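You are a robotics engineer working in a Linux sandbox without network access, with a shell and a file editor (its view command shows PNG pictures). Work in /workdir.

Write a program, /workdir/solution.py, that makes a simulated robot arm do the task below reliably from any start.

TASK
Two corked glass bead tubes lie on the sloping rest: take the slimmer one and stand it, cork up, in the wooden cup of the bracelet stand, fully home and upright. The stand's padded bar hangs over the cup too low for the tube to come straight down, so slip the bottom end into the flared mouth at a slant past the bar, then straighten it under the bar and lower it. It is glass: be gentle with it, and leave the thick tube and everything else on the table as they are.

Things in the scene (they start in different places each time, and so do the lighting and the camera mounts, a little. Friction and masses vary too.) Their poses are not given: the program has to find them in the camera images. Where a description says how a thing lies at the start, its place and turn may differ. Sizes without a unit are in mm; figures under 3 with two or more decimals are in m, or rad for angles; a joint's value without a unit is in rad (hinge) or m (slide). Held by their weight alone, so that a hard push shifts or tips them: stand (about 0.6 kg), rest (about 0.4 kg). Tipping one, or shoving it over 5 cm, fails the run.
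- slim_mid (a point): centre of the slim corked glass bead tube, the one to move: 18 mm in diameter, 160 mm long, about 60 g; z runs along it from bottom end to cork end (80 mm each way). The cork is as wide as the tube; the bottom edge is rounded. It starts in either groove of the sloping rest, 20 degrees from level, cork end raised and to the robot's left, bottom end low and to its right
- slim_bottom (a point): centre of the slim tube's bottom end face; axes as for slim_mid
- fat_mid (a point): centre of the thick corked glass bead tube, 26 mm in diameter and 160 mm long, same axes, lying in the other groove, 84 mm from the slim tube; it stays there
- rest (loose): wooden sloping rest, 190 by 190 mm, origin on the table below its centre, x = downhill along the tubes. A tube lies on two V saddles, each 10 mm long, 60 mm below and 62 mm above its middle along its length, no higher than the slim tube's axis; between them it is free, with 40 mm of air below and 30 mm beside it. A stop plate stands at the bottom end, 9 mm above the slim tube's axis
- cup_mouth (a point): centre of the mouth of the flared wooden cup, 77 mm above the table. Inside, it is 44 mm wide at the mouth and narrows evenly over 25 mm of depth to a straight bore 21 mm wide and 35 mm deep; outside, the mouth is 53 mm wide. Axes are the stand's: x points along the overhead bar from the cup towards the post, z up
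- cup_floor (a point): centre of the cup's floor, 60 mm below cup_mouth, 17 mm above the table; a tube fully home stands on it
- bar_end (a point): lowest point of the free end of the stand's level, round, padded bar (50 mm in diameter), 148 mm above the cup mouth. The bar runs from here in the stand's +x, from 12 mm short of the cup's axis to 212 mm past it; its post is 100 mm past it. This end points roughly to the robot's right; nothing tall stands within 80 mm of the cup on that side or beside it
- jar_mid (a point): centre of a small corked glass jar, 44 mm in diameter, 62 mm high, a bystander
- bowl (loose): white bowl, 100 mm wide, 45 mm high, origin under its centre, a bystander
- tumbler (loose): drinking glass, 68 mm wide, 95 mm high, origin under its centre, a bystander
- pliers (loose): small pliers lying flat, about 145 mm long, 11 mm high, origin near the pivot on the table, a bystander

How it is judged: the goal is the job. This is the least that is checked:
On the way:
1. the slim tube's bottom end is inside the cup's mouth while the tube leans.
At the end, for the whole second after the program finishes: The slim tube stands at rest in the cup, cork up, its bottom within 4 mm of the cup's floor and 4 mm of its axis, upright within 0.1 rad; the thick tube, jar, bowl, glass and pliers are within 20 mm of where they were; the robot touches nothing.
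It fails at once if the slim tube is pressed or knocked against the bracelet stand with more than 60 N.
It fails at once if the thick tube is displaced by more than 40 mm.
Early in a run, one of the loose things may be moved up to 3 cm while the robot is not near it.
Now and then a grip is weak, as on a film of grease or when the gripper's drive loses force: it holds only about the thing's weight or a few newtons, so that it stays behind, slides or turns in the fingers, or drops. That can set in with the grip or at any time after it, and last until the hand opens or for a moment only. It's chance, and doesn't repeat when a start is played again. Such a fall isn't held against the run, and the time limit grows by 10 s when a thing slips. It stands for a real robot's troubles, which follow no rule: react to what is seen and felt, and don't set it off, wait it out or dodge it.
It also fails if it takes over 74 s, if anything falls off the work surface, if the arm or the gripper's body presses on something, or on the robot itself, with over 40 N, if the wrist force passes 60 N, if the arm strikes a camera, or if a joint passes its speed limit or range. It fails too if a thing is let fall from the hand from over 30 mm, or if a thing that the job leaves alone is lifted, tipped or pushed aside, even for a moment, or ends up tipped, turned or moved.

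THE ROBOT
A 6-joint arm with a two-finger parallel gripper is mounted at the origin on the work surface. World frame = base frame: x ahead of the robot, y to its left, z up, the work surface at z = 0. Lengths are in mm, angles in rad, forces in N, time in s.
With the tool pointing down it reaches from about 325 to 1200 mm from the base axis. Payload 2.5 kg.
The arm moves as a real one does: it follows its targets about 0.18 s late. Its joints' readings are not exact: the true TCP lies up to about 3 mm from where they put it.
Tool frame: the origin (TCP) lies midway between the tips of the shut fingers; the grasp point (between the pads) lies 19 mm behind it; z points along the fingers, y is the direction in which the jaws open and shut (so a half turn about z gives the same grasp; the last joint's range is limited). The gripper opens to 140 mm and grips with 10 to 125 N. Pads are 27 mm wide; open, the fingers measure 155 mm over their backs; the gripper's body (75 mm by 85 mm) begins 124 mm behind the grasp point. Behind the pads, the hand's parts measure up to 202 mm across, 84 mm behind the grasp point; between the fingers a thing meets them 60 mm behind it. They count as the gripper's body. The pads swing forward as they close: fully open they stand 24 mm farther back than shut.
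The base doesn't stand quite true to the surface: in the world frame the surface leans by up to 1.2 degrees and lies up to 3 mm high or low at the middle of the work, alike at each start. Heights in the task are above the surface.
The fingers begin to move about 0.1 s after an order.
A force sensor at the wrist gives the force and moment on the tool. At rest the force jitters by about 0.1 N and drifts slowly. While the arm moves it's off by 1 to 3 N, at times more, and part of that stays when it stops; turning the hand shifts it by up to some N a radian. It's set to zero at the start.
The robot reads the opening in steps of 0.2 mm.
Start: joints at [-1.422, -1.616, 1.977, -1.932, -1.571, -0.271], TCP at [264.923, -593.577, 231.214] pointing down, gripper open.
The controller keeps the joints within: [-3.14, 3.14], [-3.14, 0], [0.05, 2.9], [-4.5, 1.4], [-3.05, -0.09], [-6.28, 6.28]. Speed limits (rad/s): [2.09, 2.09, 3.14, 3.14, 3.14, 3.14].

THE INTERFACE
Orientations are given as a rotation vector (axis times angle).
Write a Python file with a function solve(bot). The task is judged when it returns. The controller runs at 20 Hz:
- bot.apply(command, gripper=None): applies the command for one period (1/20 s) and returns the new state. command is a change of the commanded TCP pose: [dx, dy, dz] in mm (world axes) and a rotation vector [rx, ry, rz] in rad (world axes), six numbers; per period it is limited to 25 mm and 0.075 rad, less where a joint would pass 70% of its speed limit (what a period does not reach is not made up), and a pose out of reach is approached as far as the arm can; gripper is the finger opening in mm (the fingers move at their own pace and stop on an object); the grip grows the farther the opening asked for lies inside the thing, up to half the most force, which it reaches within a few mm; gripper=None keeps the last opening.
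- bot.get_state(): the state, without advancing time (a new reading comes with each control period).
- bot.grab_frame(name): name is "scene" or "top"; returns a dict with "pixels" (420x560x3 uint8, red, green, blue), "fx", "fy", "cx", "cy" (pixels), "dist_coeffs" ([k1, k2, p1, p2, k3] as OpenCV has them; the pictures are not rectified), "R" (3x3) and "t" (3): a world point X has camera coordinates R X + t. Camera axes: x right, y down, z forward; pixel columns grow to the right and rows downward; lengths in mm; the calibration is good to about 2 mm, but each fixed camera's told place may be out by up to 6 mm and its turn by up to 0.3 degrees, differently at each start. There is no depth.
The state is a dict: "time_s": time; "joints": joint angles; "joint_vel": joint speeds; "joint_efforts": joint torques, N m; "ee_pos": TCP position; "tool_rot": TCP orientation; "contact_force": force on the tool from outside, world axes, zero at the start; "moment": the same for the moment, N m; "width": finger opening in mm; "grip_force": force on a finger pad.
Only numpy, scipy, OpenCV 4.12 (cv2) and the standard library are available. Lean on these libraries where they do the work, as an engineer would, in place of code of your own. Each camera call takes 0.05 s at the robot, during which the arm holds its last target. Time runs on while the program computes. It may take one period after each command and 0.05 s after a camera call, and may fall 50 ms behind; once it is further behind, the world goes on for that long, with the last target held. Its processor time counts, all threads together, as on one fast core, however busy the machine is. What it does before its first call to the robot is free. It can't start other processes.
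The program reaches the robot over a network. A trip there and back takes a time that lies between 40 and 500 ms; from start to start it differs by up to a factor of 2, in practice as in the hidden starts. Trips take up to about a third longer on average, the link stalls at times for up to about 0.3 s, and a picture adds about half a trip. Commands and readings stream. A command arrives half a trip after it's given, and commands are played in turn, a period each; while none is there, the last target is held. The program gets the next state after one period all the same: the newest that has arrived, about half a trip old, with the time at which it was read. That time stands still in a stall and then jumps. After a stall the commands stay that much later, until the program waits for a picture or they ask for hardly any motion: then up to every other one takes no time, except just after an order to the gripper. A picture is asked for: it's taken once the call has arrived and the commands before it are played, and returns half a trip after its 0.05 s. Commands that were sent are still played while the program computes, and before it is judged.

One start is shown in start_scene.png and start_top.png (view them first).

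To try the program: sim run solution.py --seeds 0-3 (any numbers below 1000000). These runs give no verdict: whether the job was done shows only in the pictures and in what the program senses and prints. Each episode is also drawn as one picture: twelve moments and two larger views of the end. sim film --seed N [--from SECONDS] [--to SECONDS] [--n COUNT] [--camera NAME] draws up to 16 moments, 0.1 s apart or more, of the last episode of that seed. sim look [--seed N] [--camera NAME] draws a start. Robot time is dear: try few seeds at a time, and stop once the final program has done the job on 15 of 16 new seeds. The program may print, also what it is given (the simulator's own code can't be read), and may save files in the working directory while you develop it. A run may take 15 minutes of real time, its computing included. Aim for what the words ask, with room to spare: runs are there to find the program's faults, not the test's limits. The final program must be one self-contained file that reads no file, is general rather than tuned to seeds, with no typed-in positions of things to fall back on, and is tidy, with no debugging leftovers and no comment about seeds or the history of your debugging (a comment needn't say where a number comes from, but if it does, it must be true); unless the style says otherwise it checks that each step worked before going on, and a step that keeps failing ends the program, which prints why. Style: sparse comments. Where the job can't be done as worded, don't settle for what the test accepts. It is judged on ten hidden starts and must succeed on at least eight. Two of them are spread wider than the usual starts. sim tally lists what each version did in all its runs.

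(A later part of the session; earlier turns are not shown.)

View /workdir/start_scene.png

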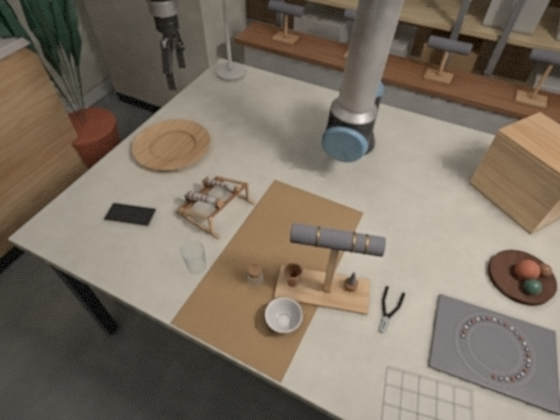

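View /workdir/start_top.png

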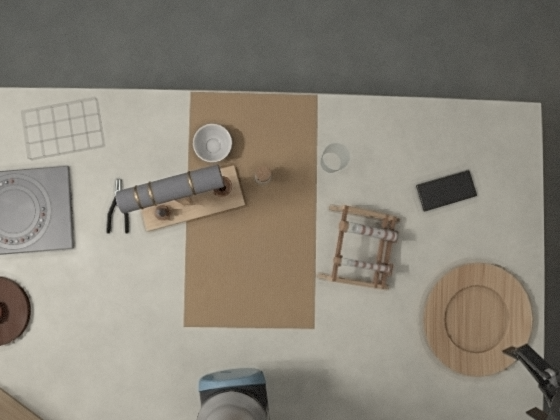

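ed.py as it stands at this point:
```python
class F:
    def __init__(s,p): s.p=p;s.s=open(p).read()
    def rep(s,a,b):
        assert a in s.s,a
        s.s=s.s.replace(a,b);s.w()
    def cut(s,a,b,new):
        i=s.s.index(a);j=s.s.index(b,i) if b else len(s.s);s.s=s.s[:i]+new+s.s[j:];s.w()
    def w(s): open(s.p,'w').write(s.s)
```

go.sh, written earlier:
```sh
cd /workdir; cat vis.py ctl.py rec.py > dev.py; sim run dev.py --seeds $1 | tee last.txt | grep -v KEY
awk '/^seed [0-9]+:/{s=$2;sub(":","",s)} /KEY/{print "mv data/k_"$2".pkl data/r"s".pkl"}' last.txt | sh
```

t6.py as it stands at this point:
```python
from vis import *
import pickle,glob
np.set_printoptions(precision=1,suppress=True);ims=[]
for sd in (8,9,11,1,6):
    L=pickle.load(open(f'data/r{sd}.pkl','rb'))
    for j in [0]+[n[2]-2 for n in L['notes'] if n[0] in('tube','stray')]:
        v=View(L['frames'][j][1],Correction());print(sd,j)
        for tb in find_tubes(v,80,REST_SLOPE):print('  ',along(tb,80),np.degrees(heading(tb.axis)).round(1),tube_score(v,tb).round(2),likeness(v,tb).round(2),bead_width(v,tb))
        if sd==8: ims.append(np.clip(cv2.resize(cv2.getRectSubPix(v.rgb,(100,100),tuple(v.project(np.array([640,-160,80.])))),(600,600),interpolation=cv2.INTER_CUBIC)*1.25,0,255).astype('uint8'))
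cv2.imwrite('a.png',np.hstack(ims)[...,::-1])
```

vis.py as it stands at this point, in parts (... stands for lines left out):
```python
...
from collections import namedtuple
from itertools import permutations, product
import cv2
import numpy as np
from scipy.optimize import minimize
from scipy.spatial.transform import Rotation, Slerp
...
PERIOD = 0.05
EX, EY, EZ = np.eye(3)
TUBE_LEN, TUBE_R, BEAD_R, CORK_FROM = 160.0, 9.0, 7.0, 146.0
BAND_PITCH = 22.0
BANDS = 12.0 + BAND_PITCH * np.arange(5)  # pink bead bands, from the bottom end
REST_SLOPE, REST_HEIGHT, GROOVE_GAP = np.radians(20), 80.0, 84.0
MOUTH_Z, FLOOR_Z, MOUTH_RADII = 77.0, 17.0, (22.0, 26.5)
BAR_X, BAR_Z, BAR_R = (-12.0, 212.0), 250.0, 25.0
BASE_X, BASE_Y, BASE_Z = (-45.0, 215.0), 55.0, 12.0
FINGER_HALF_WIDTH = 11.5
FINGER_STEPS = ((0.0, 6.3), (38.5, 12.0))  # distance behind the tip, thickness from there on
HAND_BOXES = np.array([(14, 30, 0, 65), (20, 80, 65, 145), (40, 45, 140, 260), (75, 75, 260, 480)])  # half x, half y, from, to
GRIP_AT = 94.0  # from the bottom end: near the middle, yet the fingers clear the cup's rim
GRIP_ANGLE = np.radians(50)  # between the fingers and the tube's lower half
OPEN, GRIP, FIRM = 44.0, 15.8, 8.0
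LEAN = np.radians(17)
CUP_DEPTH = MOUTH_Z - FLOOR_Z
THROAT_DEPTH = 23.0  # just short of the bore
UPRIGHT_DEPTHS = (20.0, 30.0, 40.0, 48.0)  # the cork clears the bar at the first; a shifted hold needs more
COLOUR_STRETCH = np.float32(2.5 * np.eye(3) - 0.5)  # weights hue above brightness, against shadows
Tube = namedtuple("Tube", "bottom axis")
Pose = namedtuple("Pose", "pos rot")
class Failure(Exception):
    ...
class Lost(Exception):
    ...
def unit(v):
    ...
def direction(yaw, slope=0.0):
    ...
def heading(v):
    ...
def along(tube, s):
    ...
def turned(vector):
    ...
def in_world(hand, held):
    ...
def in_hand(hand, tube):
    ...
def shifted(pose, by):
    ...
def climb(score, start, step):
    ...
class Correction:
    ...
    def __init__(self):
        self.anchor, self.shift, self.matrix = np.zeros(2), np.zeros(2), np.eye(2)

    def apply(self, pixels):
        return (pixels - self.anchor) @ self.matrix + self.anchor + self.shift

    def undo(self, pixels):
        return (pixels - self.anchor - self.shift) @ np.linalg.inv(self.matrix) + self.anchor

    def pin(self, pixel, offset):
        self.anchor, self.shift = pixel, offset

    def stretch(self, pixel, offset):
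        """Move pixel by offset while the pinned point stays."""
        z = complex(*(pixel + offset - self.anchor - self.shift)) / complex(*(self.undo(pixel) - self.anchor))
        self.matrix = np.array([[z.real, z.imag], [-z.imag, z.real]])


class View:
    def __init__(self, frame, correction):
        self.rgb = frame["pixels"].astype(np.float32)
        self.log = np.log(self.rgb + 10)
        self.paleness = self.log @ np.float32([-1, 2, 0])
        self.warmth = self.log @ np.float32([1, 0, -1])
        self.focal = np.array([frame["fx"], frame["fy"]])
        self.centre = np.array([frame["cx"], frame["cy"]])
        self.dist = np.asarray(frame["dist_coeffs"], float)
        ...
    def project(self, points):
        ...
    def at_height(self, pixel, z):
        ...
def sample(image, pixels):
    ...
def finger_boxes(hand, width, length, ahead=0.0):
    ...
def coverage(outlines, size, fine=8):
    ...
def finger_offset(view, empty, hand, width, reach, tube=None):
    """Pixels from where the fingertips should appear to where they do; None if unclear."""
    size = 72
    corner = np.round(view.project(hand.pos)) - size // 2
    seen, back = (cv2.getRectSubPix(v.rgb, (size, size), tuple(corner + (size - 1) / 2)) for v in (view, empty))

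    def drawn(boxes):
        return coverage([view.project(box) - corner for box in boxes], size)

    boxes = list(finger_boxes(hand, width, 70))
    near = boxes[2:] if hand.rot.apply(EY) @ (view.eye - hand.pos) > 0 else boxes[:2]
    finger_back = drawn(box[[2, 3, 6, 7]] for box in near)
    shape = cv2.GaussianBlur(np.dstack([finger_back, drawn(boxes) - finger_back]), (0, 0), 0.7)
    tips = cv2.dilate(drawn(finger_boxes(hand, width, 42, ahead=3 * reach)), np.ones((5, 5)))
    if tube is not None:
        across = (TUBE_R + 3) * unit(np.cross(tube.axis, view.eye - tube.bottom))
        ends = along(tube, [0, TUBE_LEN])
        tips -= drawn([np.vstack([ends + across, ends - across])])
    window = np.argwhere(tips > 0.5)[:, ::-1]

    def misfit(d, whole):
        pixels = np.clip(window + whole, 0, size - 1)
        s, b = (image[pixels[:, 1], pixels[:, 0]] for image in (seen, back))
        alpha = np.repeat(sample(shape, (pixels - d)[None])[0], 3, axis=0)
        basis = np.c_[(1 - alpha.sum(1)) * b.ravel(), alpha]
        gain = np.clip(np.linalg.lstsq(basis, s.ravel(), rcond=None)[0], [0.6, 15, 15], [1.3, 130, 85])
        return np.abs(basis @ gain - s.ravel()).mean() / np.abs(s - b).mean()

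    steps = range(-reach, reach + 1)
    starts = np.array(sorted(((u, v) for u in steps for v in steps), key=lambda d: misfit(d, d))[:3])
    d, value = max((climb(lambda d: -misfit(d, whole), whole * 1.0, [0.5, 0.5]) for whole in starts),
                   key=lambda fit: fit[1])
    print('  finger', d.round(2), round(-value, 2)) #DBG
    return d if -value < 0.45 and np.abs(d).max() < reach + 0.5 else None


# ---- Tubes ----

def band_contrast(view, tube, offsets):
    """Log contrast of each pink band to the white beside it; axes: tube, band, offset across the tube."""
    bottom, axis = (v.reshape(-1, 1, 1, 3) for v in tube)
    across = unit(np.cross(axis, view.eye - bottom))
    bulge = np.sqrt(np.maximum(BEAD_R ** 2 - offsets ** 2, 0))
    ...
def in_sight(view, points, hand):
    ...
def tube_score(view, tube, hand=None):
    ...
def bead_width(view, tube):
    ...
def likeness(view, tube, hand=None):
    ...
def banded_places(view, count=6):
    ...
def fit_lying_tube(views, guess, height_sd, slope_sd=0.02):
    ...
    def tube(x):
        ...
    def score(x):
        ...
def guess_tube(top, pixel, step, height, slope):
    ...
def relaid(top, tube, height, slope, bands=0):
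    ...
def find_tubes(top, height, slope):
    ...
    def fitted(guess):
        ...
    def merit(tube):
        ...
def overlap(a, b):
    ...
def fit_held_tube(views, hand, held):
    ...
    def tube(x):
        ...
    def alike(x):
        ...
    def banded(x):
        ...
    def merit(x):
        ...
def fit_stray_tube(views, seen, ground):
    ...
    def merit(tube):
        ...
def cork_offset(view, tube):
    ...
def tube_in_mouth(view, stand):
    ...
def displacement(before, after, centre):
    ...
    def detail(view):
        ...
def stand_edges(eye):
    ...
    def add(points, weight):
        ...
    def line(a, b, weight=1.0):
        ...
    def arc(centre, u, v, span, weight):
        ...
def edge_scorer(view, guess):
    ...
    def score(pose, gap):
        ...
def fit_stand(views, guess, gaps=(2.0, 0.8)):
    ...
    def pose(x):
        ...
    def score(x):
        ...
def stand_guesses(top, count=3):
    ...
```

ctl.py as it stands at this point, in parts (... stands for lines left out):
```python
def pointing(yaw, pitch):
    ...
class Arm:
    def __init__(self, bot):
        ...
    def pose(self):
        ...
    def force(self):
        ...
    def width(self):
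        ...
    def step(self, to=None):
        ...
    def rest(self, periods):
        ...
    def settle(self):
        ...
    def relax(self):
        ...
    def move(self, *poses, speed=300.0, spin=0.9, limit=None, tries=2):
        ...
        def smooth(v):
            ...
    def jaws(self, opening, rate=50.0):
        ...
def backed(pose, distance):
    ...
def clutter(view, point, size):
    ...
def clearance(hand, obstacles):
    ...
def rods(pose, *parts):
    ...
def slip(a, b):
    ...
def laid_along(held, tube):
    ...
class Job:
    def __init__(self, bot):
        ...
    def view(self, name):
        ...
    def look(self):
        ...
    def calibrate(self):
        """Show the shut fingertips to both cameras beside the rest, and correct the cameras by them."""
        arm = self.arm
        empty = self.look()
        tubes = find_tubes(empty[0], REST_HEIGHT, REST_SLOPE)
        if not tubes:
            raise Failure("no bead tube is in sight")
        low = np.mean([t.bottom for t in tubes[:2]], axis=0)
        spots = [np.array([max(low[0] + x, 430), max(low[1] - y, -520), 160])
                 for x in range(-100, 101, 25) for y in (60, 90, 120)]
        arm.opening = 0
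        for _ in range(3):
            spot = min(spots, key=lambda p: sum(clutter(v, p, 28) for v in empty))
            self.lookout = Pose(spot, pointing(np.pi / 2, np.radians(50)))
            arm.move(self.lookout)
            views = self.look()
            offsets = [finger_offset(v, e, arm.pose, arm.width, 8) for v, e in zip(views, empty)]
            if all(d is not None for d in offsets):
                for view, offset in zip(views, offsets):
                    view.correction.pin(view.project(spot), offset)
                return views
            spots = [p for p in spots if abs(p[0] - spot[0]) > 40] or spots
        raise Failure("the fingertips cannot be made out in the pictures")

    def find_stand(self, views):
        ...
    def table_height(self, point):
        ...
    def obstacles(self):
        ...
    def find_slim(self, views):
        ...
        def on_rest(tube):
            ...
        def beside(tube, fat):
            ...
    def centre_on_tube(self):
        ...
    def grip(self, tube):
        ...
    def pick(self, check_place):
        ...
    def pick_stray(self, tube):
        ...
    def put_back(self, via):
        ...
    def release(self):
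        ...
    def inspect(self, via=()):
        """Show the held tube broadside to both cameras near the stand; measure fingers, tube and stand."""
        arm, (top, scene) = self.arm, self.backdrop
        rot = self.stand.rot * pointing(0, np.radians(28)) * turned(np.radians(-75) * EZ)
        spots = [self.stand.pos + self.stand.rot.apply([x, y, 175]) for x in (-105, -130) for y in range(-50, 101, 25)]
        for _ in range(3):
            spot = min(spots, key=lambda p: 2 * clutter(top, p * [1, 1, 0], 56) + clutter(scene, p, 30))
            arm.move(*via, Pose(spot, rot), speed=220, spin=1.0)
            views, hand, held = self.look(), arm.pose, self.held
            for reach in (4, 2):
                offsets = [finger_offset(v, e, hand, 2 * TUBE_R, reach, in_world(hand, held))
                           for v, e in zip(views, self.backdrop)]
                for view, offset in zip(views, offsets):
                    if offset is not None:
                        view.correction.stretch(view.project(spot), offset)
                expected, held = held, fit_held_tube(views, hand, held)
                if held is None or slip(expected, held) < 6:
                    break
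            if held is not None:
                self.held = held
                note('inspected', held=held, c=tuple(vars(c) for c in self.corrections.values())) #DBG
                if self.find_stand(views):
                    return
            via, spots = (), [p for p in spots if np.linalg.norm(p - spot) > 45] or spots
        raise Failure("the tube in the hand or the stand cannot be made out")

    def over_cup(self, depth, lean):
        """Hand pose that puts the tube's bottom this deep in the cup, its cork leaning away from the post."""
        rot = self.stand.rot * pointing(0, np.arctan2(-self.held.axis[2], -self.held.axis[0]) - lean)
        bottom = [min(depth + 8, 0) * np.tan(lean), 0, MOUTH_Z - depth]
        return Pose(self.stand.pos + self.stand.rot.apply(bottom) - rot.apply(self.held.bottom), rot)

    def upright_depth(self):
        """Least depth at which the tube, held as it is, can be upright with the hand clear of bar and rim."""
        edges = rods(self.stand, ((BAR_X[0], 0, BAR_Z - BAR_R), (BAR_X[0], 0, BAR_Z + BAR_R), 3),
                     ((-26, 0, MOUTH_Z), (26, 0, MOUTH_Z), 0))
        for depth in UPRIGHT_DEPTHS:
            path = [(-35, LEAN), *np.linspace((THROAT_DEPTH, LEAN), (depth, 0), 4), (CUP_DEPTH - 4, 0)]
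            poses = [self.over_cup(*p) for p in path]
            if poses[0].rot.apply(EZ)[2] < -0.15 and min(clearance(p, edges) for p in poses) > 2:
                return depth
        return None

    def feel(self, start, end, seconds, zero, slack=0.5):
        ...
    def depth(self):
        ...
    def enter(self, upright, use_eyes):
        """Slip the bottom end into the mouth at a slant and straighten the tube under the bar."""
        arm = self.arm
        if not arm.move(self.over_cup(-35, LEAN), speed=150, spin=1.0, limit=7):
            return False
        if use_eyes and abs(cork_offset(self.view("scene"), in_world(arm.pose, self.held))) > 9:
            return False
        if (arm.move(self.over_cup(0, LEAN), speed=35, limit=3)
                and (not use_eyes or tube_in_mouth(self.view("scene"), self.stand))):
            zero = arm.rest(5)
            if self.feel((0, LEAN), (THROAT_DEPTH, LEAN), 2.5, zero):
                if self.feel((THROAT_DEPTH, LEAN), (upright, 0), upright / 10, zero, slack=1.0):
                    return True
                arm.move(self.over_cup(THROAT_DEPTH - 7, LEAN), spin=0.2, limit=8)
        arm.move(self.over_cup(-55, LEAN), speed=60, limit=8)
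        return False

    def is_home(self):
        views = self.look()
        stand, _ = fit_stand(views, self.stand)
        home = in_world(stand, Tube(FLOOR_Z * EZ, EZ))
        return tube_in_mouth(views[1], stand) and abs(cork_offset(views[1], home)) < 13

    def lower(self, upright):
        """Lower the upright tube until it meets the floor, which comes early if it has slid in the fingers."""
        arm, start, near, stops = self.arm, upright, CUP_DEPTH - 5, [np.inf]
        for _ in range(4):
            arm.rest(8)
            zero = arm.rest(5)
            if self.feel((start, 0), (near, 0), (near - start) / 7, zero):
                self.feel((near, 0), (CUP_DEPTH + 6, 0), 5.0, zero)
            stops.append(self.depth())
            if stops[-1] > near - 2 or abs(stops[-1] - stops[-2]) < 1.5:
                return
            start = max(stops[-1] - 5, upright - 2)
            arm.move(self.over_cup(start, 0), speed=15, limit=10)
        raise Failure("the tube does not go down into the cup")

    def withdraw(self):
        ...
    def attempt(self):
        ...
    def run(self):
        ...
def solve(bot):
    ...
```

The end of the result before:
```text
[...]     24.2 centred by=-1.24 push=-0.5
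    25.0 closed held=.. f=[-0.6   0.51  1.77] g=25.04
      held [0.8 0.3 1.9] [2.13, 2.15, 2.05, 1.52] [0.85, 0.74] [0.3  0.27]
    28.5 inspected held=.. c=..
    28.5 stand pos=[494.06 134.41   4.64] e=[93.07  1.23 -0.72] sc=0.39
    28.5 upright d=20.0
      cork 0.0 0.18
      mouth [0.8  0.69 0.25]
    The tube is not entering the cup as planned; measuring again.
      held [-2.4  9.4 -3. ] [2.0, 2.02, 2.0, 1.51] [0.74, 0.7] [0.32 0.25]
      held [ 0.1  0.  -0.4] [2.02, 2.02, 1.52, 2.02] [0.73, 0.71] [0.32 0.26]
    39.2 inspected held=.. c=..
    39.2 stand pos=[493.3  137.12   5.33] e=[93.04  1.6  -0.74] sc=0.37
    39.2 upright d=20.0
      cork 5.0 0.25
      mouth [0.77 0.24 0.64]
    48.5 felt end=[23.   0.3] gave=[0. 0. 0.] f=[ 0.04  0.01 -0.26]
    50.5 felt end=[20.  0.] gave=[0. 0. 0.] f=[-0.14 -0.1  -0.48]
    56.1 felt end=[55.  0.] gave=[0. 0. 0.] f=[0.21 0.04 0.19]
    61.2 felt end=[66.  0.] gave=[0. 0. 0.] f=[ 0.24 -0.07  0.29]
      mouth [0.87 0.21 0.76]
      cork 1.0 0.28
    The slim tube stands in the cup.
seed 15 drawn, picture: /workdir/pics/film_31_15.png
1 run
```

```bash
cd /workdir; export OMP_NUM_THREADS=1; grep 'finger \[' last.txt; cp data/r15.pkl old/; cat vis.py ctl.py > m.py; cat > t10.py <<'E'
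from m import *
import pickle
np.set_printoptions(precision=1,suppress=True)
L=pickle.load(open('data/r13.pkl','rb'));N={n[0]:n[3] for n in L['notes']}
j=Job.__new__(Job);j.held=Tube(*N['inspected']['held']);j.stand=Pose(np.zeros(3),Rotation.identity());s=-j.held.bottom[0]/j.held.axis[0];print(s,along(j.held,s))
e=rods(j.stand,((-12,0,225),(-12,0,275),3))
for p in[(-35,LEAN),(0,LEAN),(23,LEAN),(31,.2),(40,.1),(48,0),(56,0)]:print(p,clearance(j.over_cup(*p),e))
L=pickle.load(open('data/r15.pkl','rb'));Fr=L['frames'];n=[n for n in L['notes'] if n[0]=='inspected'][-1];N={n[0]:n[3] for n in L['notes']}
st=Pose(N['stand']['pos'],Rotation.from_euler('zxy',N['stand']['e'],True));cols=[]
for jj,ctr in((2,0),(n[2]-2,0),(n[2]-2,1)):
  r=[]
  for k in(0,1):
    C=Correction();vars(C).update(n[3]['c'][k]);print(C.shift,(C.matrix[0]-[1,0])*100);v=View(Fr[jj+k][1],C);s=Fr[jj+k][2];H=Pose(s['ee_pos'],turned(s['tool_rot']));p=v.project(st.pos+st.rot.apply([90,0,130]) if ctr else H.pos);w=140 if ctr else 56
    o=np.clip(cv2.resize(cv2.getRectSubPix(v.rgb,(w,w),tuple(p)),(560,560),interpolation=cv2.INTER_CUBIC)*1.2,0,255).astype('uint8')
    for q in v.project(np.vstack([*finger_boxes(H,s['width'] and 18,38.5),st.pos+st.rot.apply(stand_edges(st.rot.inv().apply(v.eye-st.pos))[0])])): cv2.circle(o,tuple(((q-p)*560/w+279.5).round().astype(int).tolist()),2-ctr,(0,255,0),-1)
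    r.append(o)
  cols.append(np.vstack(r))
cv2.imwrite('a.png',np.hstack(cols)[...,::-1])
E
python3 t10.py
```

View /workdir/a.png

```text
      finger [-2.11 -0.06] 0.09
      finger [ 4.07 -0.93] 0.23
      finger [0.68 0.51] 0.18
      finger [-3.15  1.71] 0.14
      finger [ 0.07 -0.08] 0.21
      finger [-0.53  0.17] 0.13
      finger [-0.   -0.16] 0.18
      finger [-0.05 -0.06] 0.12
135.41837142819534 [  0.   -0.  -33.1]
(-35, np.float64(0.29670597283903605)) -2.9737629757372117
(0, np.float64(0.29670597283903605)) 9.665245950190354
(23, np.float64(0.29670597283903605)) 31.3394181130257
(31, 0.2) 31.233738368042424
(40, 0.1) 24.16561653016605
(48, 0) 18.521952557420043
(56, 0) 24.94873037818308
[-2.1 -0.1] [-0.4 -0.1]
[ 4.1 -0.9] [-2.   2.3]
[-2.1 -0.1] [-0.4 -0.1]
[ 4.1 -0.9] [-2.   2.3]
[-2.1 -0.1] [-0.4 -0.1]
[ 4.1 -0.9] [-2.   2.3]
```

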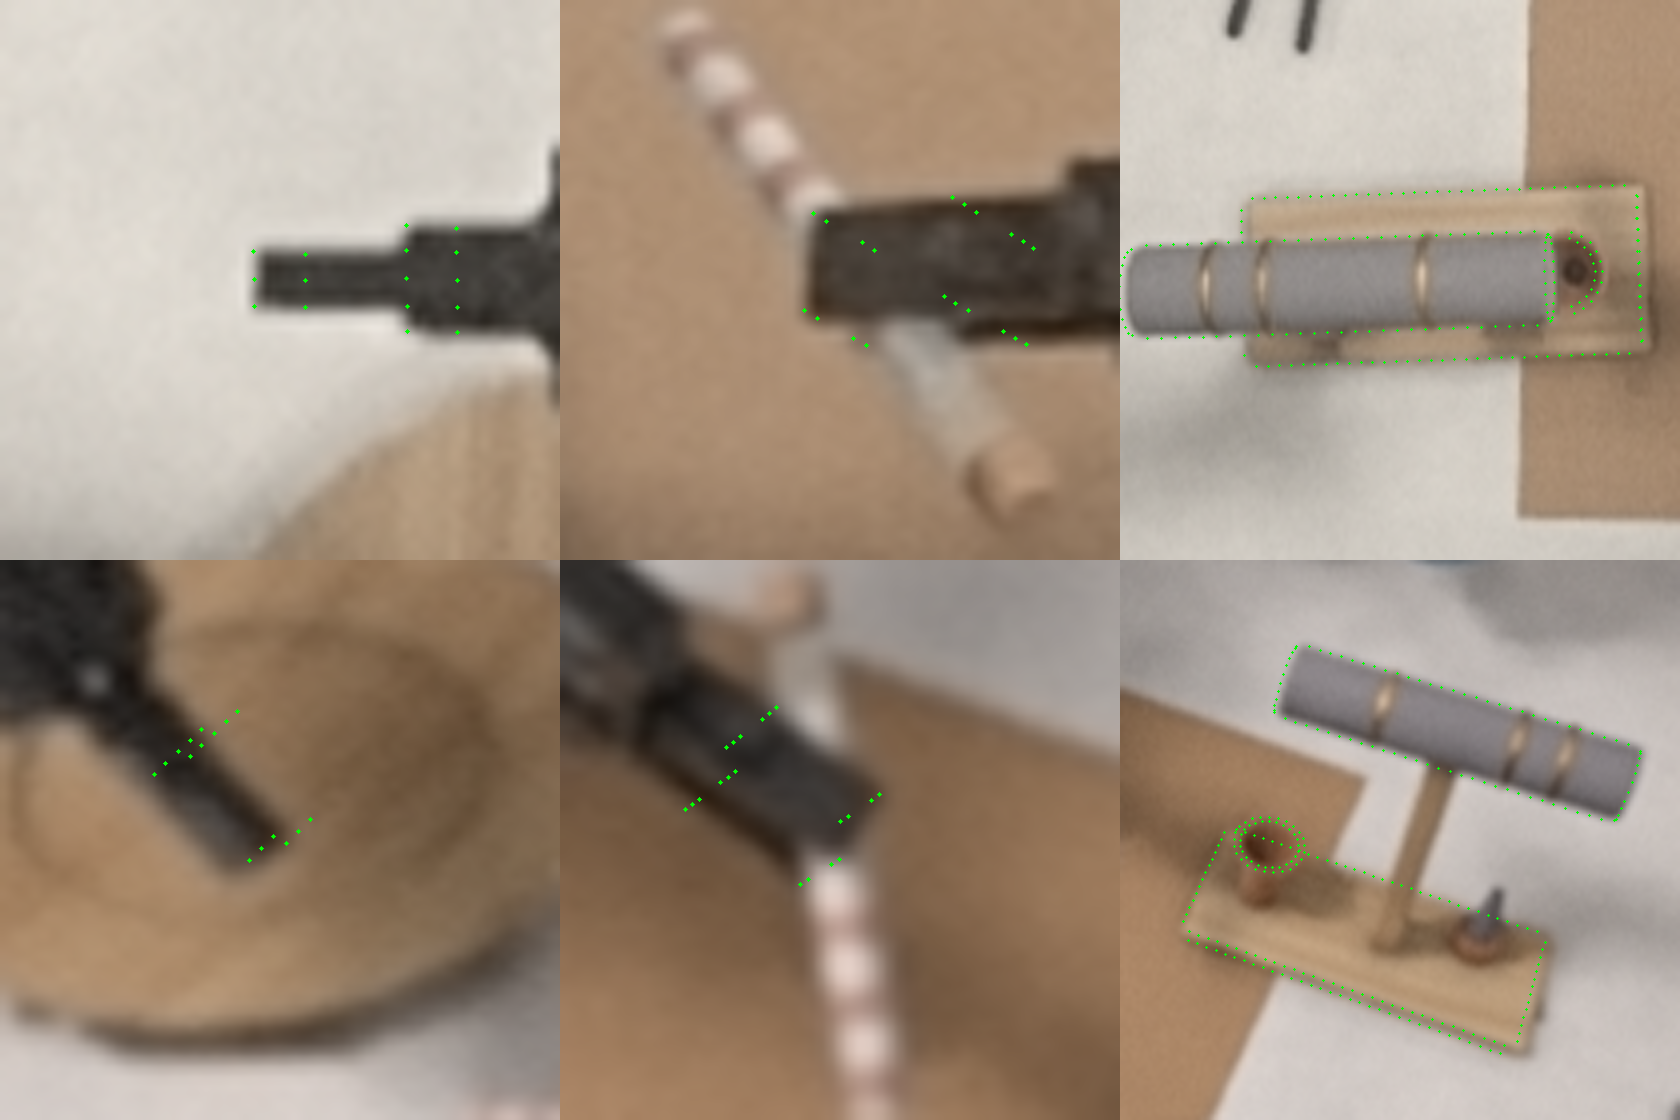

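```bash
cd /workdir; export OMP_NUM_THREADS=1; cat > t11.py <<'E'
from vis import *
import pickle,glob,io,contextlib
np.set_printoptions(precision=1,suppress=True,linewidth=200)
for sd in (1,3,5,6,7,8,9,10,11,13,15):
    L=pickle.load(open(f'data/r{sd}.pkl','rb'));Fr=L['frames'];n=[n for n in L['notes'] if n[0]=='inspected'][0];o=io.StringIO()
    for k in(0,1):
      with contextlib.redirect_stdout(o):
        C=Correction();V=lambda i:View(Fr[i+k][1],C);H=lambda i:Pose(Fr[i+k][2]['ee_pos'],turned(Fr[i+k][2]['tool_rot']))
        C.pin(V(2).project(H(2).pos),finger_offset(V(2),V(0),H(2),0,8));j=n[2]-2
        finger_offset(V(j),V(2),H(j),18,4,in_world(H(j),Tube(*n[3]['held'])))
    print(sd,o.getvalue().replace('\n','').replace('finger',''))
E
python3 t11.py; python3 - <<'E'
from ed import F
c=F('ctl.py');f=F('vis.py')
f.rep("tuple(corner + (size - 1) / 2)) for v in (view, empty))","tuple(corner + (size - 1) / 2)) @ COLOUR_STRETCH\n                  for v in (view, empty))")
f.cut("    def pin(","class View",'''    def pin(self, pixel, offset):
        """Take note that what was expected at pixel is seen offset from it."""
        self.anchor = self.undo(pixel)
        self.shift = pixel + offset - self.anchor
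        if self.first is None:
            self.first = self.anchor, self.shift
            return
        z = complex(*(self.shift - self.first[1])) / complex(*(self.anchor - self.first[0]))
        z = 1 + z / max(abs(z) / 0.01, 1)
        self.matrix = np.array([[z.real, z.imag], [-z.imag, z.real]])


''')
f.rep("np.zeros(2), np.eye(2)\n","np.zeros(2), np.eye(2)\n        self.first = None\n")
c.rep("correction.stretch(","correction.pin(")
c.cut("        empty = self.look()","        if not tubes",'''        start = self.look()
        tubes = find_tubes(start[0], REST_HEIGHT, REST_SLOPE)
''')
c.rep("        arm.opening = 0\n","")
c.rep("clutter(v, p, 28) for v in empty","clutter(v, p, 28) for v in start")
c.rep('''            arm.move(self.lookout)
''','''            arm.opening = 140
            arm.move(self.lookout)
            empty = self.look()
            arm.opening = 0
            for _ in range(40):
                if arm.width > 0.5:
                    arm.step()
''')
c.rep('''    def upright_depth(self):''','''    def before_cup(self):
        return shifted(self.over_cup(-35, LEAN), self.stand.rot.apply(-20 * EX))

    def upright_depth(self):''')
c.rep('''[(-35, LEAN), *np.linspace''','''[(0, LEAN), *np.linspace''')
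c.rep("poses = [self.over_cup(*p) for p in path]","poses = [self.before_cup()] + [self.over_cup(*p) for p in path]")
c.rep("arm.move(self.over_cup(-35, LEAN), speed=150","arm.move(self.before_cup(), speed=150")
c.rep("self.over_cup(0, LEAN), speed=35","self.over_cup(0, LEAN), speed=40")
c.rep("(CUP_DEPTH + 6, 0), 5.0","(CUP_DEPTH + 9, 0), 6.0")
E
echo; python3 t11.py; bash go.sh 13 "('inspected',30,3,18.2)" displ; bash go.sh 15-19 "" 'displ|upright'
```

```text
1    [-5.1  1.9] 0.12   [1.4 0.2] 0.2   [0.8 2. ] 0.19   [-0.8 -0.5] 0.25
3    [ 1.3 -0.2] 0.11   [0.  0.2] 0.21   [-0.2  0.5] 0.16   [0.1 0.2] 0.25
5    [-1.1  1. ] 0.13   [ 0.6 -0.4] 0.23   [-0.9 -0.5] 0.1   [0.1 0.3] 0.42
6    [0.6 0.6] 0.11   [0.1 0.5] 0.32   [-1.   0.6] 0.15   [-0.1  0.1] 0.31
7    [0.3 0.3] 0.13   [0.6 0.8] 0.18   [ 2.1 -1.2] 0.17   [-0.5 -0. ] 0.19
8    [1. 0.] 0.14   [-0.5 -0.3] 0.19   [-1.2  0.9] 0.14   [0.  0.9] 0.13
9    [-2.1 -2.5] 0.13   [ 1.  -0.3] 0.22   [2.  0.7] 0.19   [-0.6 -0.8] 0.28
10    [-1.2  0.4] 0.12   [ 1.  -0.3] 0.22   [1.3 1.1] 0.21   [ 0.1 -0.6] 0.41
11    [-0.1  2.4] 0.13   [0.4 0. ] 0.17   [-0.7 -1. ] 0.2   [-0.4 -0.4] 0.14
13    [-1.9 -1.7] 0.13   [0.4 0.1] 0.32   [ 1.1 -0.3] 0.22   [-0.4  0.1] 0.15
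15    [-2. -0.] 0.09   [0.7 0.5] 0.18   [ 4. -1.] 0.23   [-3.2  1.7] 0.14

1    [-5.1  1.9] 0.13   [1.4 0.1] 0.27   [0.7 1.9] 0.3   [-0.8 -0.3] 0.37
3    [ 1.3 -0.2] 0.13   [0.  0.1] 0.26   [-0.3  0.6] 0.26   [-0.1 -0. ] 0.36
5    [-1.1  1. ] 0.13   [ 0.7 -0.5] 0.26   [-1.  -0.5] 0.13   [0.1 0. ] 0.42
6    [0.6 0.6] 0.13   [0.3 0.3] 0.39   [-1.   0.7] 0.16   [-0.1  0. ] 0.43
7    [0.3 0.3] 0.14   [0.6 0.8] 0.24   [ 2.1 -1.3] 0.19   [-0.6 -0.2] 0.3
8    [ 1. -0.] 0.15   [-0.3 -0.3] 0.24   [-1.1  0.9] 0.17   [-0.1  0.9] 0.16
9    [-2.1 -2.5] 0.15   [ 1.  -0.3] 0.29   [1.9 0.3] 0.3   [-0.4 -0.4] 0.38
10    [-1.2  0.3] 0.13   [ 1.1 -0.3] 0.32   [1.1 0.9] 0.36   [ 0.3 -0.2] 0.47
11    [-0.1  2.4] 0.18   [0.3 0.1] 0.21   [-0.8 -1.1] 0.29   [-0.3 -0.1] 0.15
13    [-1.9 -1.6] 0.14   [0.7 0. ] 0.36   [ 0.9 -0.8] 0.3   [-0.2  0.5] 0.16
15    [-1.9  0. ] 0.1   [0.8 0.4] 0.28   [1.4 0. ] 0.28   [-0.9  0.2] 0.19
seed 13: ran (52.48 s, 4.24 s of it while the program computed)
  peaks (forces smoothed over 0.04 s; joint_speed as a share of its limit): {'wrist_N': 10.25, 'joint_speed': 0.43}
  printed:
      finger [-1.76 -1.65] 0.16
      finger [ 0.97 -0.7 ] 0.33
    4.4 stand pos=[579.39  46.17  -4.15] e=[94.26  0.49 -0.73] sc=0.43
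    4.4 tube tube=.. prior=78.59 mid=[ 534.85 -231.88   76.61] yaw=90.33 sc=[0.58 0.26] w=[12.5 21. ]
    12.4 centred by=-1.63 push=-0.95
    13.3 closed held=.. f=[-1.04  1.6   2.61] g=25.04
      finger [ 0.35 -0.01] 0.34
      finger [-0.21  0.37] 0.16
      held [ 0.2 -0.2  0.8] [2.24, 2.24, 2.23, 2.23] [0.83, 0.68] [0.41 0.32]
    16.8 inspected held=.. c=..
    16.8 stand pos=[579.34  47.18  -0.96] e=[94.35  0.45 -0.66] sc=0.43
    16.8 upright d=20.0
      cork -35.0 0.16
    The tube is not entering the cup as planned; measuring again.
      finger [-0.05 -0.1 ] 0.36
      finger [0.03 0.1 ] 0.17
      held [-42.  -10.7   4. ] [1.99, 2.73, 2.37, 2.73] [0.81, 0.78] [0.66 0.48]
      finger [0.05 0.1 ] 0.34
      finger [0.08 0.05] 0.19
      held [ 0.  -0.1  0.1] [2.73, 2.73, 2.37, 2.73] [0.81, 0.78] [0.66 0.48]
    23.2 inspected held=.. c=..
    23.2 stand pos=[579.41  46.75   0.26] e=[94.39  0.52 -0.65] sc=0.43
    23.2 upright d=40.0
      cork -30.0 0.27
    The tube is not entering the cup as planned; measuring again.
      finger [0.05 0.1 ] 0.37
      finger [-0.05 -0.05] 0.19
      held [-0.2  0.1  0.3] [2.72, 2.72, 2.32, 1.85] [0.81, 0.78] [0.66 0.47]
    29.6 inspected held=.. c=..
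    29.6 stand pos=[580.09  47.12  -0.09] e=[94.35  0.53 -0.76] sc=0.43
    29.6 upright d=40.0
    37.9 felt end=[23.   0.3] gave=[0. 0. 0.] f=[-0.19  0.05  0.17]
    42.0 felt end=[40.  0.] gave=[0. 0. 0.] f=[ 0.24 -0.25  0.41]
    44.8 felt end=[55.  0.] gave=[0. 0. 0.] f=[-0.17 -0.14  0.06]
    48.2 stopped depth=60.67 gave=[0. 0. 0.] f=[-0.11 -0.12  2.54]
      mouth [0.96 0.14 0.77]
      cork 2.0 0.28
    The slim tube stands in the cup.
seed 13 drawn, picture: /workdir/pics/film_32_13.png
1 run
seed 15: ran (25.95 s, 3.09 s of it while the program computed)
  peaks (forces smoothed over 0.04 s; joint_speed as a share of its limit): {'wrist_N': 3.53, 'joint_speed': 0.37}
  printed:
      finger [-2.06 -0.02] 0.1
      finger [-4.07 -5.94] 0.32
    4.6 stand pos=[494.34 134.71 -45.48] e=[101.07   1.19   0.08] sc=0.21
    4.6 lost why=the bracelet stand cannot be made out at=[ 523.08 -443.35  160.  ]
    Looking again: the bracelet stand cannot be made out.
    6.8 stand pos=[493.57 133.55 -22.36] e=[92.96 -0.06 -1.06] sc=0.27
    6.8 tube tube=.. prior=78.98 mid=[ 434.76 -309.1    77.8 ] yaw=87.51 sc=[ 0.45 -0.07] w=[13. 20.]
    15.9 closed held=.. f=[0.22 0.44 1.95] g=23.89
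      finger [0.78 0.45] 0.28
      finger [4.9  6.29] 0.17
      held [-1.8  3.9  2.8] [1.42, 1.42, 1.09, 1.12] [0.86, 0.28] [ 0.31 -0.03]
      finger [-0.2   0.22] 0.27
      finger [5.01 6.78] 0.1
      held [-2.3  6.4  3.3] [1.2, 1.43, 1.25, 1.23] [0.84, 0.34] [ 0.29 -0.04]
      finger [ 0.12 -0.31] 0.28
      finger [4.81 6.78] 0.13
      held [-1.7  5.1  3.5] [1.18, 1.39, 1.07, 1.06] [0.84, 0.3] [ 0.31 -0.06]
    Stopped: the tube in the hand or the stand cannot be made out.
seed 16: ran (42.23 s, 3.16 s of it while the program computed)
  peaks (forces smoothed over 0.04 s; joint_speed as a share of its limit): {'wrist_N': 10.03, 'joint_speed': 0.43}
  printed:
      finger [1.57 1.88] 0.1
      finger [1.88 2.01] 0.26
    4.5 stand pos=[598.03   7.    -2.16] e=[103.36   0.51  -0.91] sc=0.4
    4.5 tube tube=.. prior=76.52 mid=[ 416.62 -245.63   76.68] yaw=111.43 sc=[0.51 0.33] w=[13.5 22. ]
    13.4 closed held=.. f=[-0.97  0.68  2.35] g=24.44
      finger [ 0.47 -0.41] 0.14
      finger [-0.61  1.06] 0.36
      held [-1.5  3.7  3. ] [2.06, 2.05, 2.06, 1.55] [0.75, 0.73] [0.31 0.27]
      finger [ 0.04 -0.14] 0.15
      finger [0.17 0.06] 0.29
      held [ 0.  -0.2 -0.2] [2.08, 2.08, 2.05, 1.48] [0.76, 0.72] [0.32 0.27]
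    16.7 inspected held=.. c=..
    16.7 stand pos=[592.19   7.47   0.99] e=[103.89   0.54   0.07] sc=0.37
      cork 3.0 0.21
      mouth [1.05 0.26 0.61]
    26.1 felt end=[23.   0.3] gave=[0. 0. 0.] f=[-0.07  0.13 -0.07]
    28.1 felt end=[20.  0.] gave=[ 0.   -0.01 -0.  ] f=[-0.04  0.02 -0.16]
    34.3 felt end=[55.  0.] gave=[-0.93 -1.74  0.01] f=[ 0.21  0.12 -0.04]
    37.7 stopped depth=60.81 gave=[ 0.12 -0.01  0.  ] f=[-0.05  0.01  2.86]
      mouth [0.84 0.24 0.62]
      cork 1.0 0.38
    The slim tube stands in the cup.
seed 17: ran (42.76 s, 2.71 s of it while the program computed)
  peaks (forces smoothed over 0.04 s; joint_speed as a share of its limit): {'wrist_N': 11.16, 'joint_speed': 0.43}
  printed:
      finger [-3.78  2.65] 0.13
      finger [-0.99  0.93] 0.33
    4.7 stand pos=[638.98 109.21  -4.18] e=[104.55   0.59  -0.78] sc=0.43
    4.7 tube tube=.. prior=76.03 mid=[ 425.1  -219.74   76.11] yaw=95.99 sc=[0.52 0.27] w=[13. 21.]
    12.9 centred by=-2.01 push=-1.05
    13.9 closed held=.. f=[-0.4  -0.46  1.27] g=24.69
      finger [1.05 0.17] 0.32
      finger [-0.27  0.22] 0.43
      held [-1.5  1.1  1.5] [2.32, 2.32, 2.32, 1.72] [0.83, 0.75] [0.36 0.39]
    17.4 inspected held=.. c=..
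    17.4 stand pos=[638.98 111.14   0.18] e=[104.57   0.44  -0.71] sc=0.44
      cork -2.0 0.26
      mouth [0.62 0.2  0.72]
    26.5 felt end=[23.   0.3] gave=[0. 0. 0.] f=[-0.02  0.18 -0.04]
    28.5 felt end=[20.  0.] gave=[0. 0. 0.] f=[-0.28  0.16 -0.31]
    34.8 felt end=[55.  0.] gave=[-1.95 -0.53  0.  ] f=[-0.03  0.18  0.06]
    38.1 stopped depth=60.45 gave=[0. 0. 0.] f=[-0.46  0.17  3.03]
      mouth [0.59 0.18 0.64]
      cork 3.0 0.31
    The slim tube stands in the cup.
seed 18: ran (52.54 s, 3.88 s of it while the program computed)
  peaks (forces smoothed over 0.04 s; joint_speed as a share of its limit): {'wrist_N': 17.03, 'joint_speed': 0.52}
  printed:
      finger [-2.35 -0.93] 0.16
      finger [1.41 1.64] 0.2
    5.0 stand pos=[433.05 126.07  -8.21] e=[94.71  0.48 -0.3 ] sc=0.38
    5.0 tube tube=.. prior=78.95 mid=[ 474.43 -168.32   76.1 ] yaw=79.92 sc=[0.57 0.16] w=[13.5 21. ]
    12.9 centred by=-3.01 push=-0.99
    13.9 closed held=.. f=[-1.06  0.57  1.38] g=25.04
    14.8 lost why=the tube slipped out of the fingers at=[ 478.83 -162.11  123.63]
    Looking again: the tube slipped out of the fingers.
    16.8 stand pos=[432.99 126.26  -8.46] e=[94.62  0.52 -0.36] sc=0.38
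    16.8 tube tube=.. prior=78.89 mid=[ 474.6  -168.48   76.15] yaw=79.87 sc=[0.57 0.17] w=[13.5 21. ]
    24.7 centred by=-2.63 push=-1.02
    25.7 closed held=.. f=[-0.76  1.21  2.08] g=25.04
      finger [1.08 0.05] 0.27
      finger [-0.06  0.22] 0.18
      held [0.2 0.1 0.6] [1.92, 1.92, 1.91, 1.6] [0.8, 0.58] [0.36 0.18]
    29.2 inspected held=.. c=..
    29.2 stand pos=[433.54 128.63  -6.05] e=[94.9   0.61 -0.31] sc=0.35
      cork -1.0 0.2
      mouth [0.57 0.22 0.48]
    38.5 felt end=[23.   0.3] gave=[0.01 0.03 0.  ] f=[-0.22  0.22 -0.11]
    40.5 felt end=[20.  0.] gave=[0. 0. 0.] f=[ 0.31 -0.3  -0.39]
    46.3 felt end=[55.  0.] gave=[-0.23 -0.1   0.  ] f=[ 0.21 -0.39  0.37]
    48.0 stopped depth=56.65 gave=[ 0. -0.  0.] f=[-0.31 -0.27  3.88]
      mouth [0.65 0.22 0.48]
      cork 3.0 0.24
    The slim tube stands in the cup.
seed 19: ran (44.61 s, 2.77 s of it while the program computed)
  peaks (forces smoothed over 0.04 s; joint_speed as a share of its limit): {'wrist_N': 2.86, 'joint_speed': 0.45}
  printed:
      finger [-3.46 -2.59] 0.13
      finger [ 0.97 -0.84] 0.25
    5.2 stand pos=[643.94 203.58  -2.41] e=[94.01  0.12 -0.28] sc=0.37
    5.2 tube tube=.. prior=79.39 mid=[ 571.39 -224.11   76.57] yaw=77.78 sc=[0.53 0.13] w=[13.5 21.5]
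    13.2 centred by=-3.86 push=-1.45
    14.2 closed held=.. f=[-1.22  1.16  1.85] g=25.2
      finger [1.19 1.06] 0.16
      finger [ 0.17 -0.06] 0.16
      held [ 1.3  1.4 -1.9] [2.04, 2.03, 2.03, 1.46] [0.77, 0.74] [0.25 0.29]
    18.0 inspected held=.. c=..
    18.0 stand pos=[647.37 204.86   0.77] e=[94.06  0.36 -0.25] sc=0.4
      cork -1.0 0.32
      mouth [0.7  0.2  0.71]
    27.5 felt end=[23.   0.3] gave=[0. 0. 0.] f=[-0.05  0.08  0.2 ]
    29.5 felt end=[20.  0.] gave=[0. 0. 0.] f=[-0.11  0.03 -0.1 ]
    35.4 felt end=[55.  0.] gave=[ 0.06 -0.91 -0.  ] f=[-0.18  0.21  0.14]
    39.9 stopped depth=63.41 gave=[-0.24  0.02  0.  ] f=[-0.33 -0.16  2.39]
      mouth [0.7  0.14 0.7 ]
      cork 5.0 0.23
    The slim tube stands in the cup.
seed 15 drawn, picture: /workdir/pics/film_37_15.png
seed 16 drawn, picture: /workdir/pics/film_37_16.png
seed 17 drawn, picture: /workdir/pics/film_37_17.png
seed 18 drawn, picture: /workdir/pics/film_37_18.png
seed 19 drawn, picture: /workdir/pics/film_37_19.png
5 run
```

```bash
cd /workdir; cat > t12.py <<'E'
from vis import *
import pickle
rows=[]
for sd in(15,17):
    Fr=pickle.load(open(f'data/r{sd}.pkl','rb'))['frames'];r=[]
    for i in(1,3,5):
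        v=View(Fr[i][1],Correction());r.append(np.clip(cv2.resize(cv2.getRectSubPix(v.rgb,(60,60),tuple(v.project(Fr[5][2]['ee_pos']))),(360,360),interpolation=cv2.INTER_CUBIC)*1.2,0,255).astype('uint8'))
    rows.append(np.hstack(r));s=Fr[5][2];finger_offset(v,View(Fr[1][1],Correction()),Pose(s['ee_pos'],turned(s['tool_rot'])),0,5)
cv2.imwrite('a.png',np.vstack(rows)[...,::-1])
E
python3 t12.py
```

View /workdir/a.png

```text
  finger [1.7  0.21] 0.28
  finger [-0.96  0.96] 0.31
```

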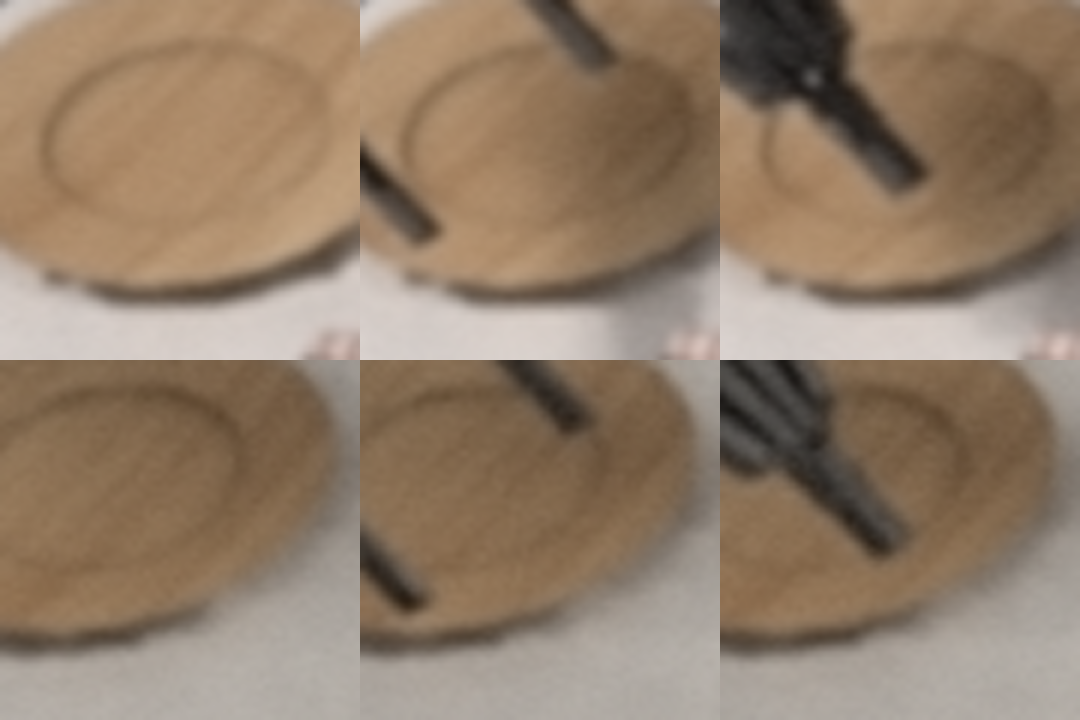

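```bash
cd /workdir; export OMP_NUM_THREADS=1; python3 - <<'E'
from ed import F
c=F('ctl.py');f=F('vis.py')
f.cut("    def misfit(d, whole)","# ---- Tubes",'''    ramp = np.repeat(np.c_[np.ones(len(window)), window - window.mean(0)], 3, axis=0)

    def colours(whole):
        u, v = np.clip(window + whole, 0, size - 1).T
        return seen[v, u].ravel(), back[v, u].ravel()

    def misfit(d, whole):
        """Error of two grey faces laid over the background, which the arm may shade unevenly."""
        s, b = colours(whole)
        alpha = np.repeat(sample(shape, (window + whole - d)[None])[0], 3, axis=0)
        basis = np.c_[((1 - alpha.sum(1)) * b)[:, None] * ramp, alpha]
        gain = np.linalg.lstsq(basis, s, rcond=None)[0]
        return np.abs(basis @ np.clip(gain, [0.6, -0.02, -0.02, 15, 15], [1.3, 0.02, 0.02, 130, 90]) - s).mean()

    steps = range(-reach, reach + 1)
    starts = np.array(sorted(product(steps, steps), key=lambda d: misfit(d, d))[:3])
    d, value = max((climb(lambda d: -misfit(d, whole), whole * 1.0, [0.5, 0.5]) for whole in starts),
                   key=lambda fit: fit[1])
    unexplained = -value / np.abs(np.subtract(*colours(starts[0]))).mean()
    print('  finger', d.round(2), round(unexplained, 2)) #DBG
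    return d if unexplained < 0.55 and np.abs(d).max() < reach + 0.5 else None


''')
c.cut("            arm.opening = 140","            views = self.look()","            arm.move(self.lookout)\n")
c.rep("        start = self.look()\n        tubes = find_tubes(start[0]","        empty = self.look()\n        tubes = find_tubes(empty[0]")
c.rep("for v in start","for v in empty")
c.rep("for y in (60, 90, 120)]\n","for y in (60, 90, 120)]\n        arm.opening = 0\n")
c.rep("for reach in (4, 2):","for reach in (5, 2):")
t=F('t11.py');t.rep("(1,3,5,6,7,8,9,10,11,13,15)","(1,3,5,6,7,8,9,10,11,13,15,16,17,18,19)");t.rep("f'data/r{sd}.pkl'","f'data/r{sd}.pkl' if sd!=15 else 'old/r15.pkl'")
t.rep("o=io.StringIO()","o=io.StringIO();a=4 if Fr[2][2]['width']>9 else 2");t.rep("V(2)","V(a)");t.rep("H(2)","H(a)");t.rep("18,4,","18,5,")
E
python3 t11.py
```

```text
1    [-5.2  1.9] 0.12   [1.6 0.1] 0.26   [0.5 1.8] 0.3   [-0.6 -0.4] 0.35
3    [ 1.3 -0.2] 0.12   [0.1 0.1] 0.25   [-0.4  0.3] 0.25   [0.2 0.2] 0.33
5    [-1.1  1.1] 0.12   [ 0.8 -0.6] 0.26   [-0.9 -0.5] 0.12   [ 0.  -0.1] 0.39
6    [0.5 0.6] 0.12   [0.2 0.4] 0.33   [-0.9  0.7] 0.16   [-0.1 -0.4] 0.35
7    [0.3 0.3] 0.13   [0.6 0.7] 0.23   [ 2.  -1.2] 0.13   [-0.2 -0.3] 0.3
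8    [0.9 0. ] 0.14   [-0.2 -0.4] 0.25   [-1.2  0.8] 0.14   [0.  0.9] 0.15
9    [-2.2 -2.5] 0.14   [ 1.1 -0.4] 0.28   [1.8 0.3] 0.29   [-0.5 -0.5] 0.35
10    [-1.2  0.4] 0.11   [ 1.1 -0.4] 0.31   [1.1 0.9] 0.32   [ 0.7 -0.7] 0.47
11    [-0.1  2.4] 0.18   [0.4 0.1] 0.2   [-0.8 -1. ] 0.26   [-0.3 -0.2] 0.15
13    [-1.8 -1.7] 0.13   [0.6 0.1] 0.35   [ 0.9 -0.8] 0.28   [-0.2  0.5] 0.16
15    [-2. -0.] 0.1   [0.9 0.4] 0.26   [1.8 0.8] 0.2   [-0.8 -0.8] 0.16
16    [1.6 1.9] 0.08   [ 0.5 -0.3] 0.15   [1.9 2. ] 0.24   [-0.6  0.8] 0.28
17    [-3.8  2.7] 0.12   [1.1 0.1] 0.32   [-1.  1.] 0.29   [-0.1  0.1] 0.39
18    [-2.4 -0.9] 0.11   [1.1 0.1] 0.22   [1.7 1.8] 0.18   [-0.4  0.1] 0.17
19    [-3.6 -2.5] 0.08   [1.3 1. ] 0.16   [ 1.  -0.9] 0.23   [ 0.2 -0.3] 0.13
```

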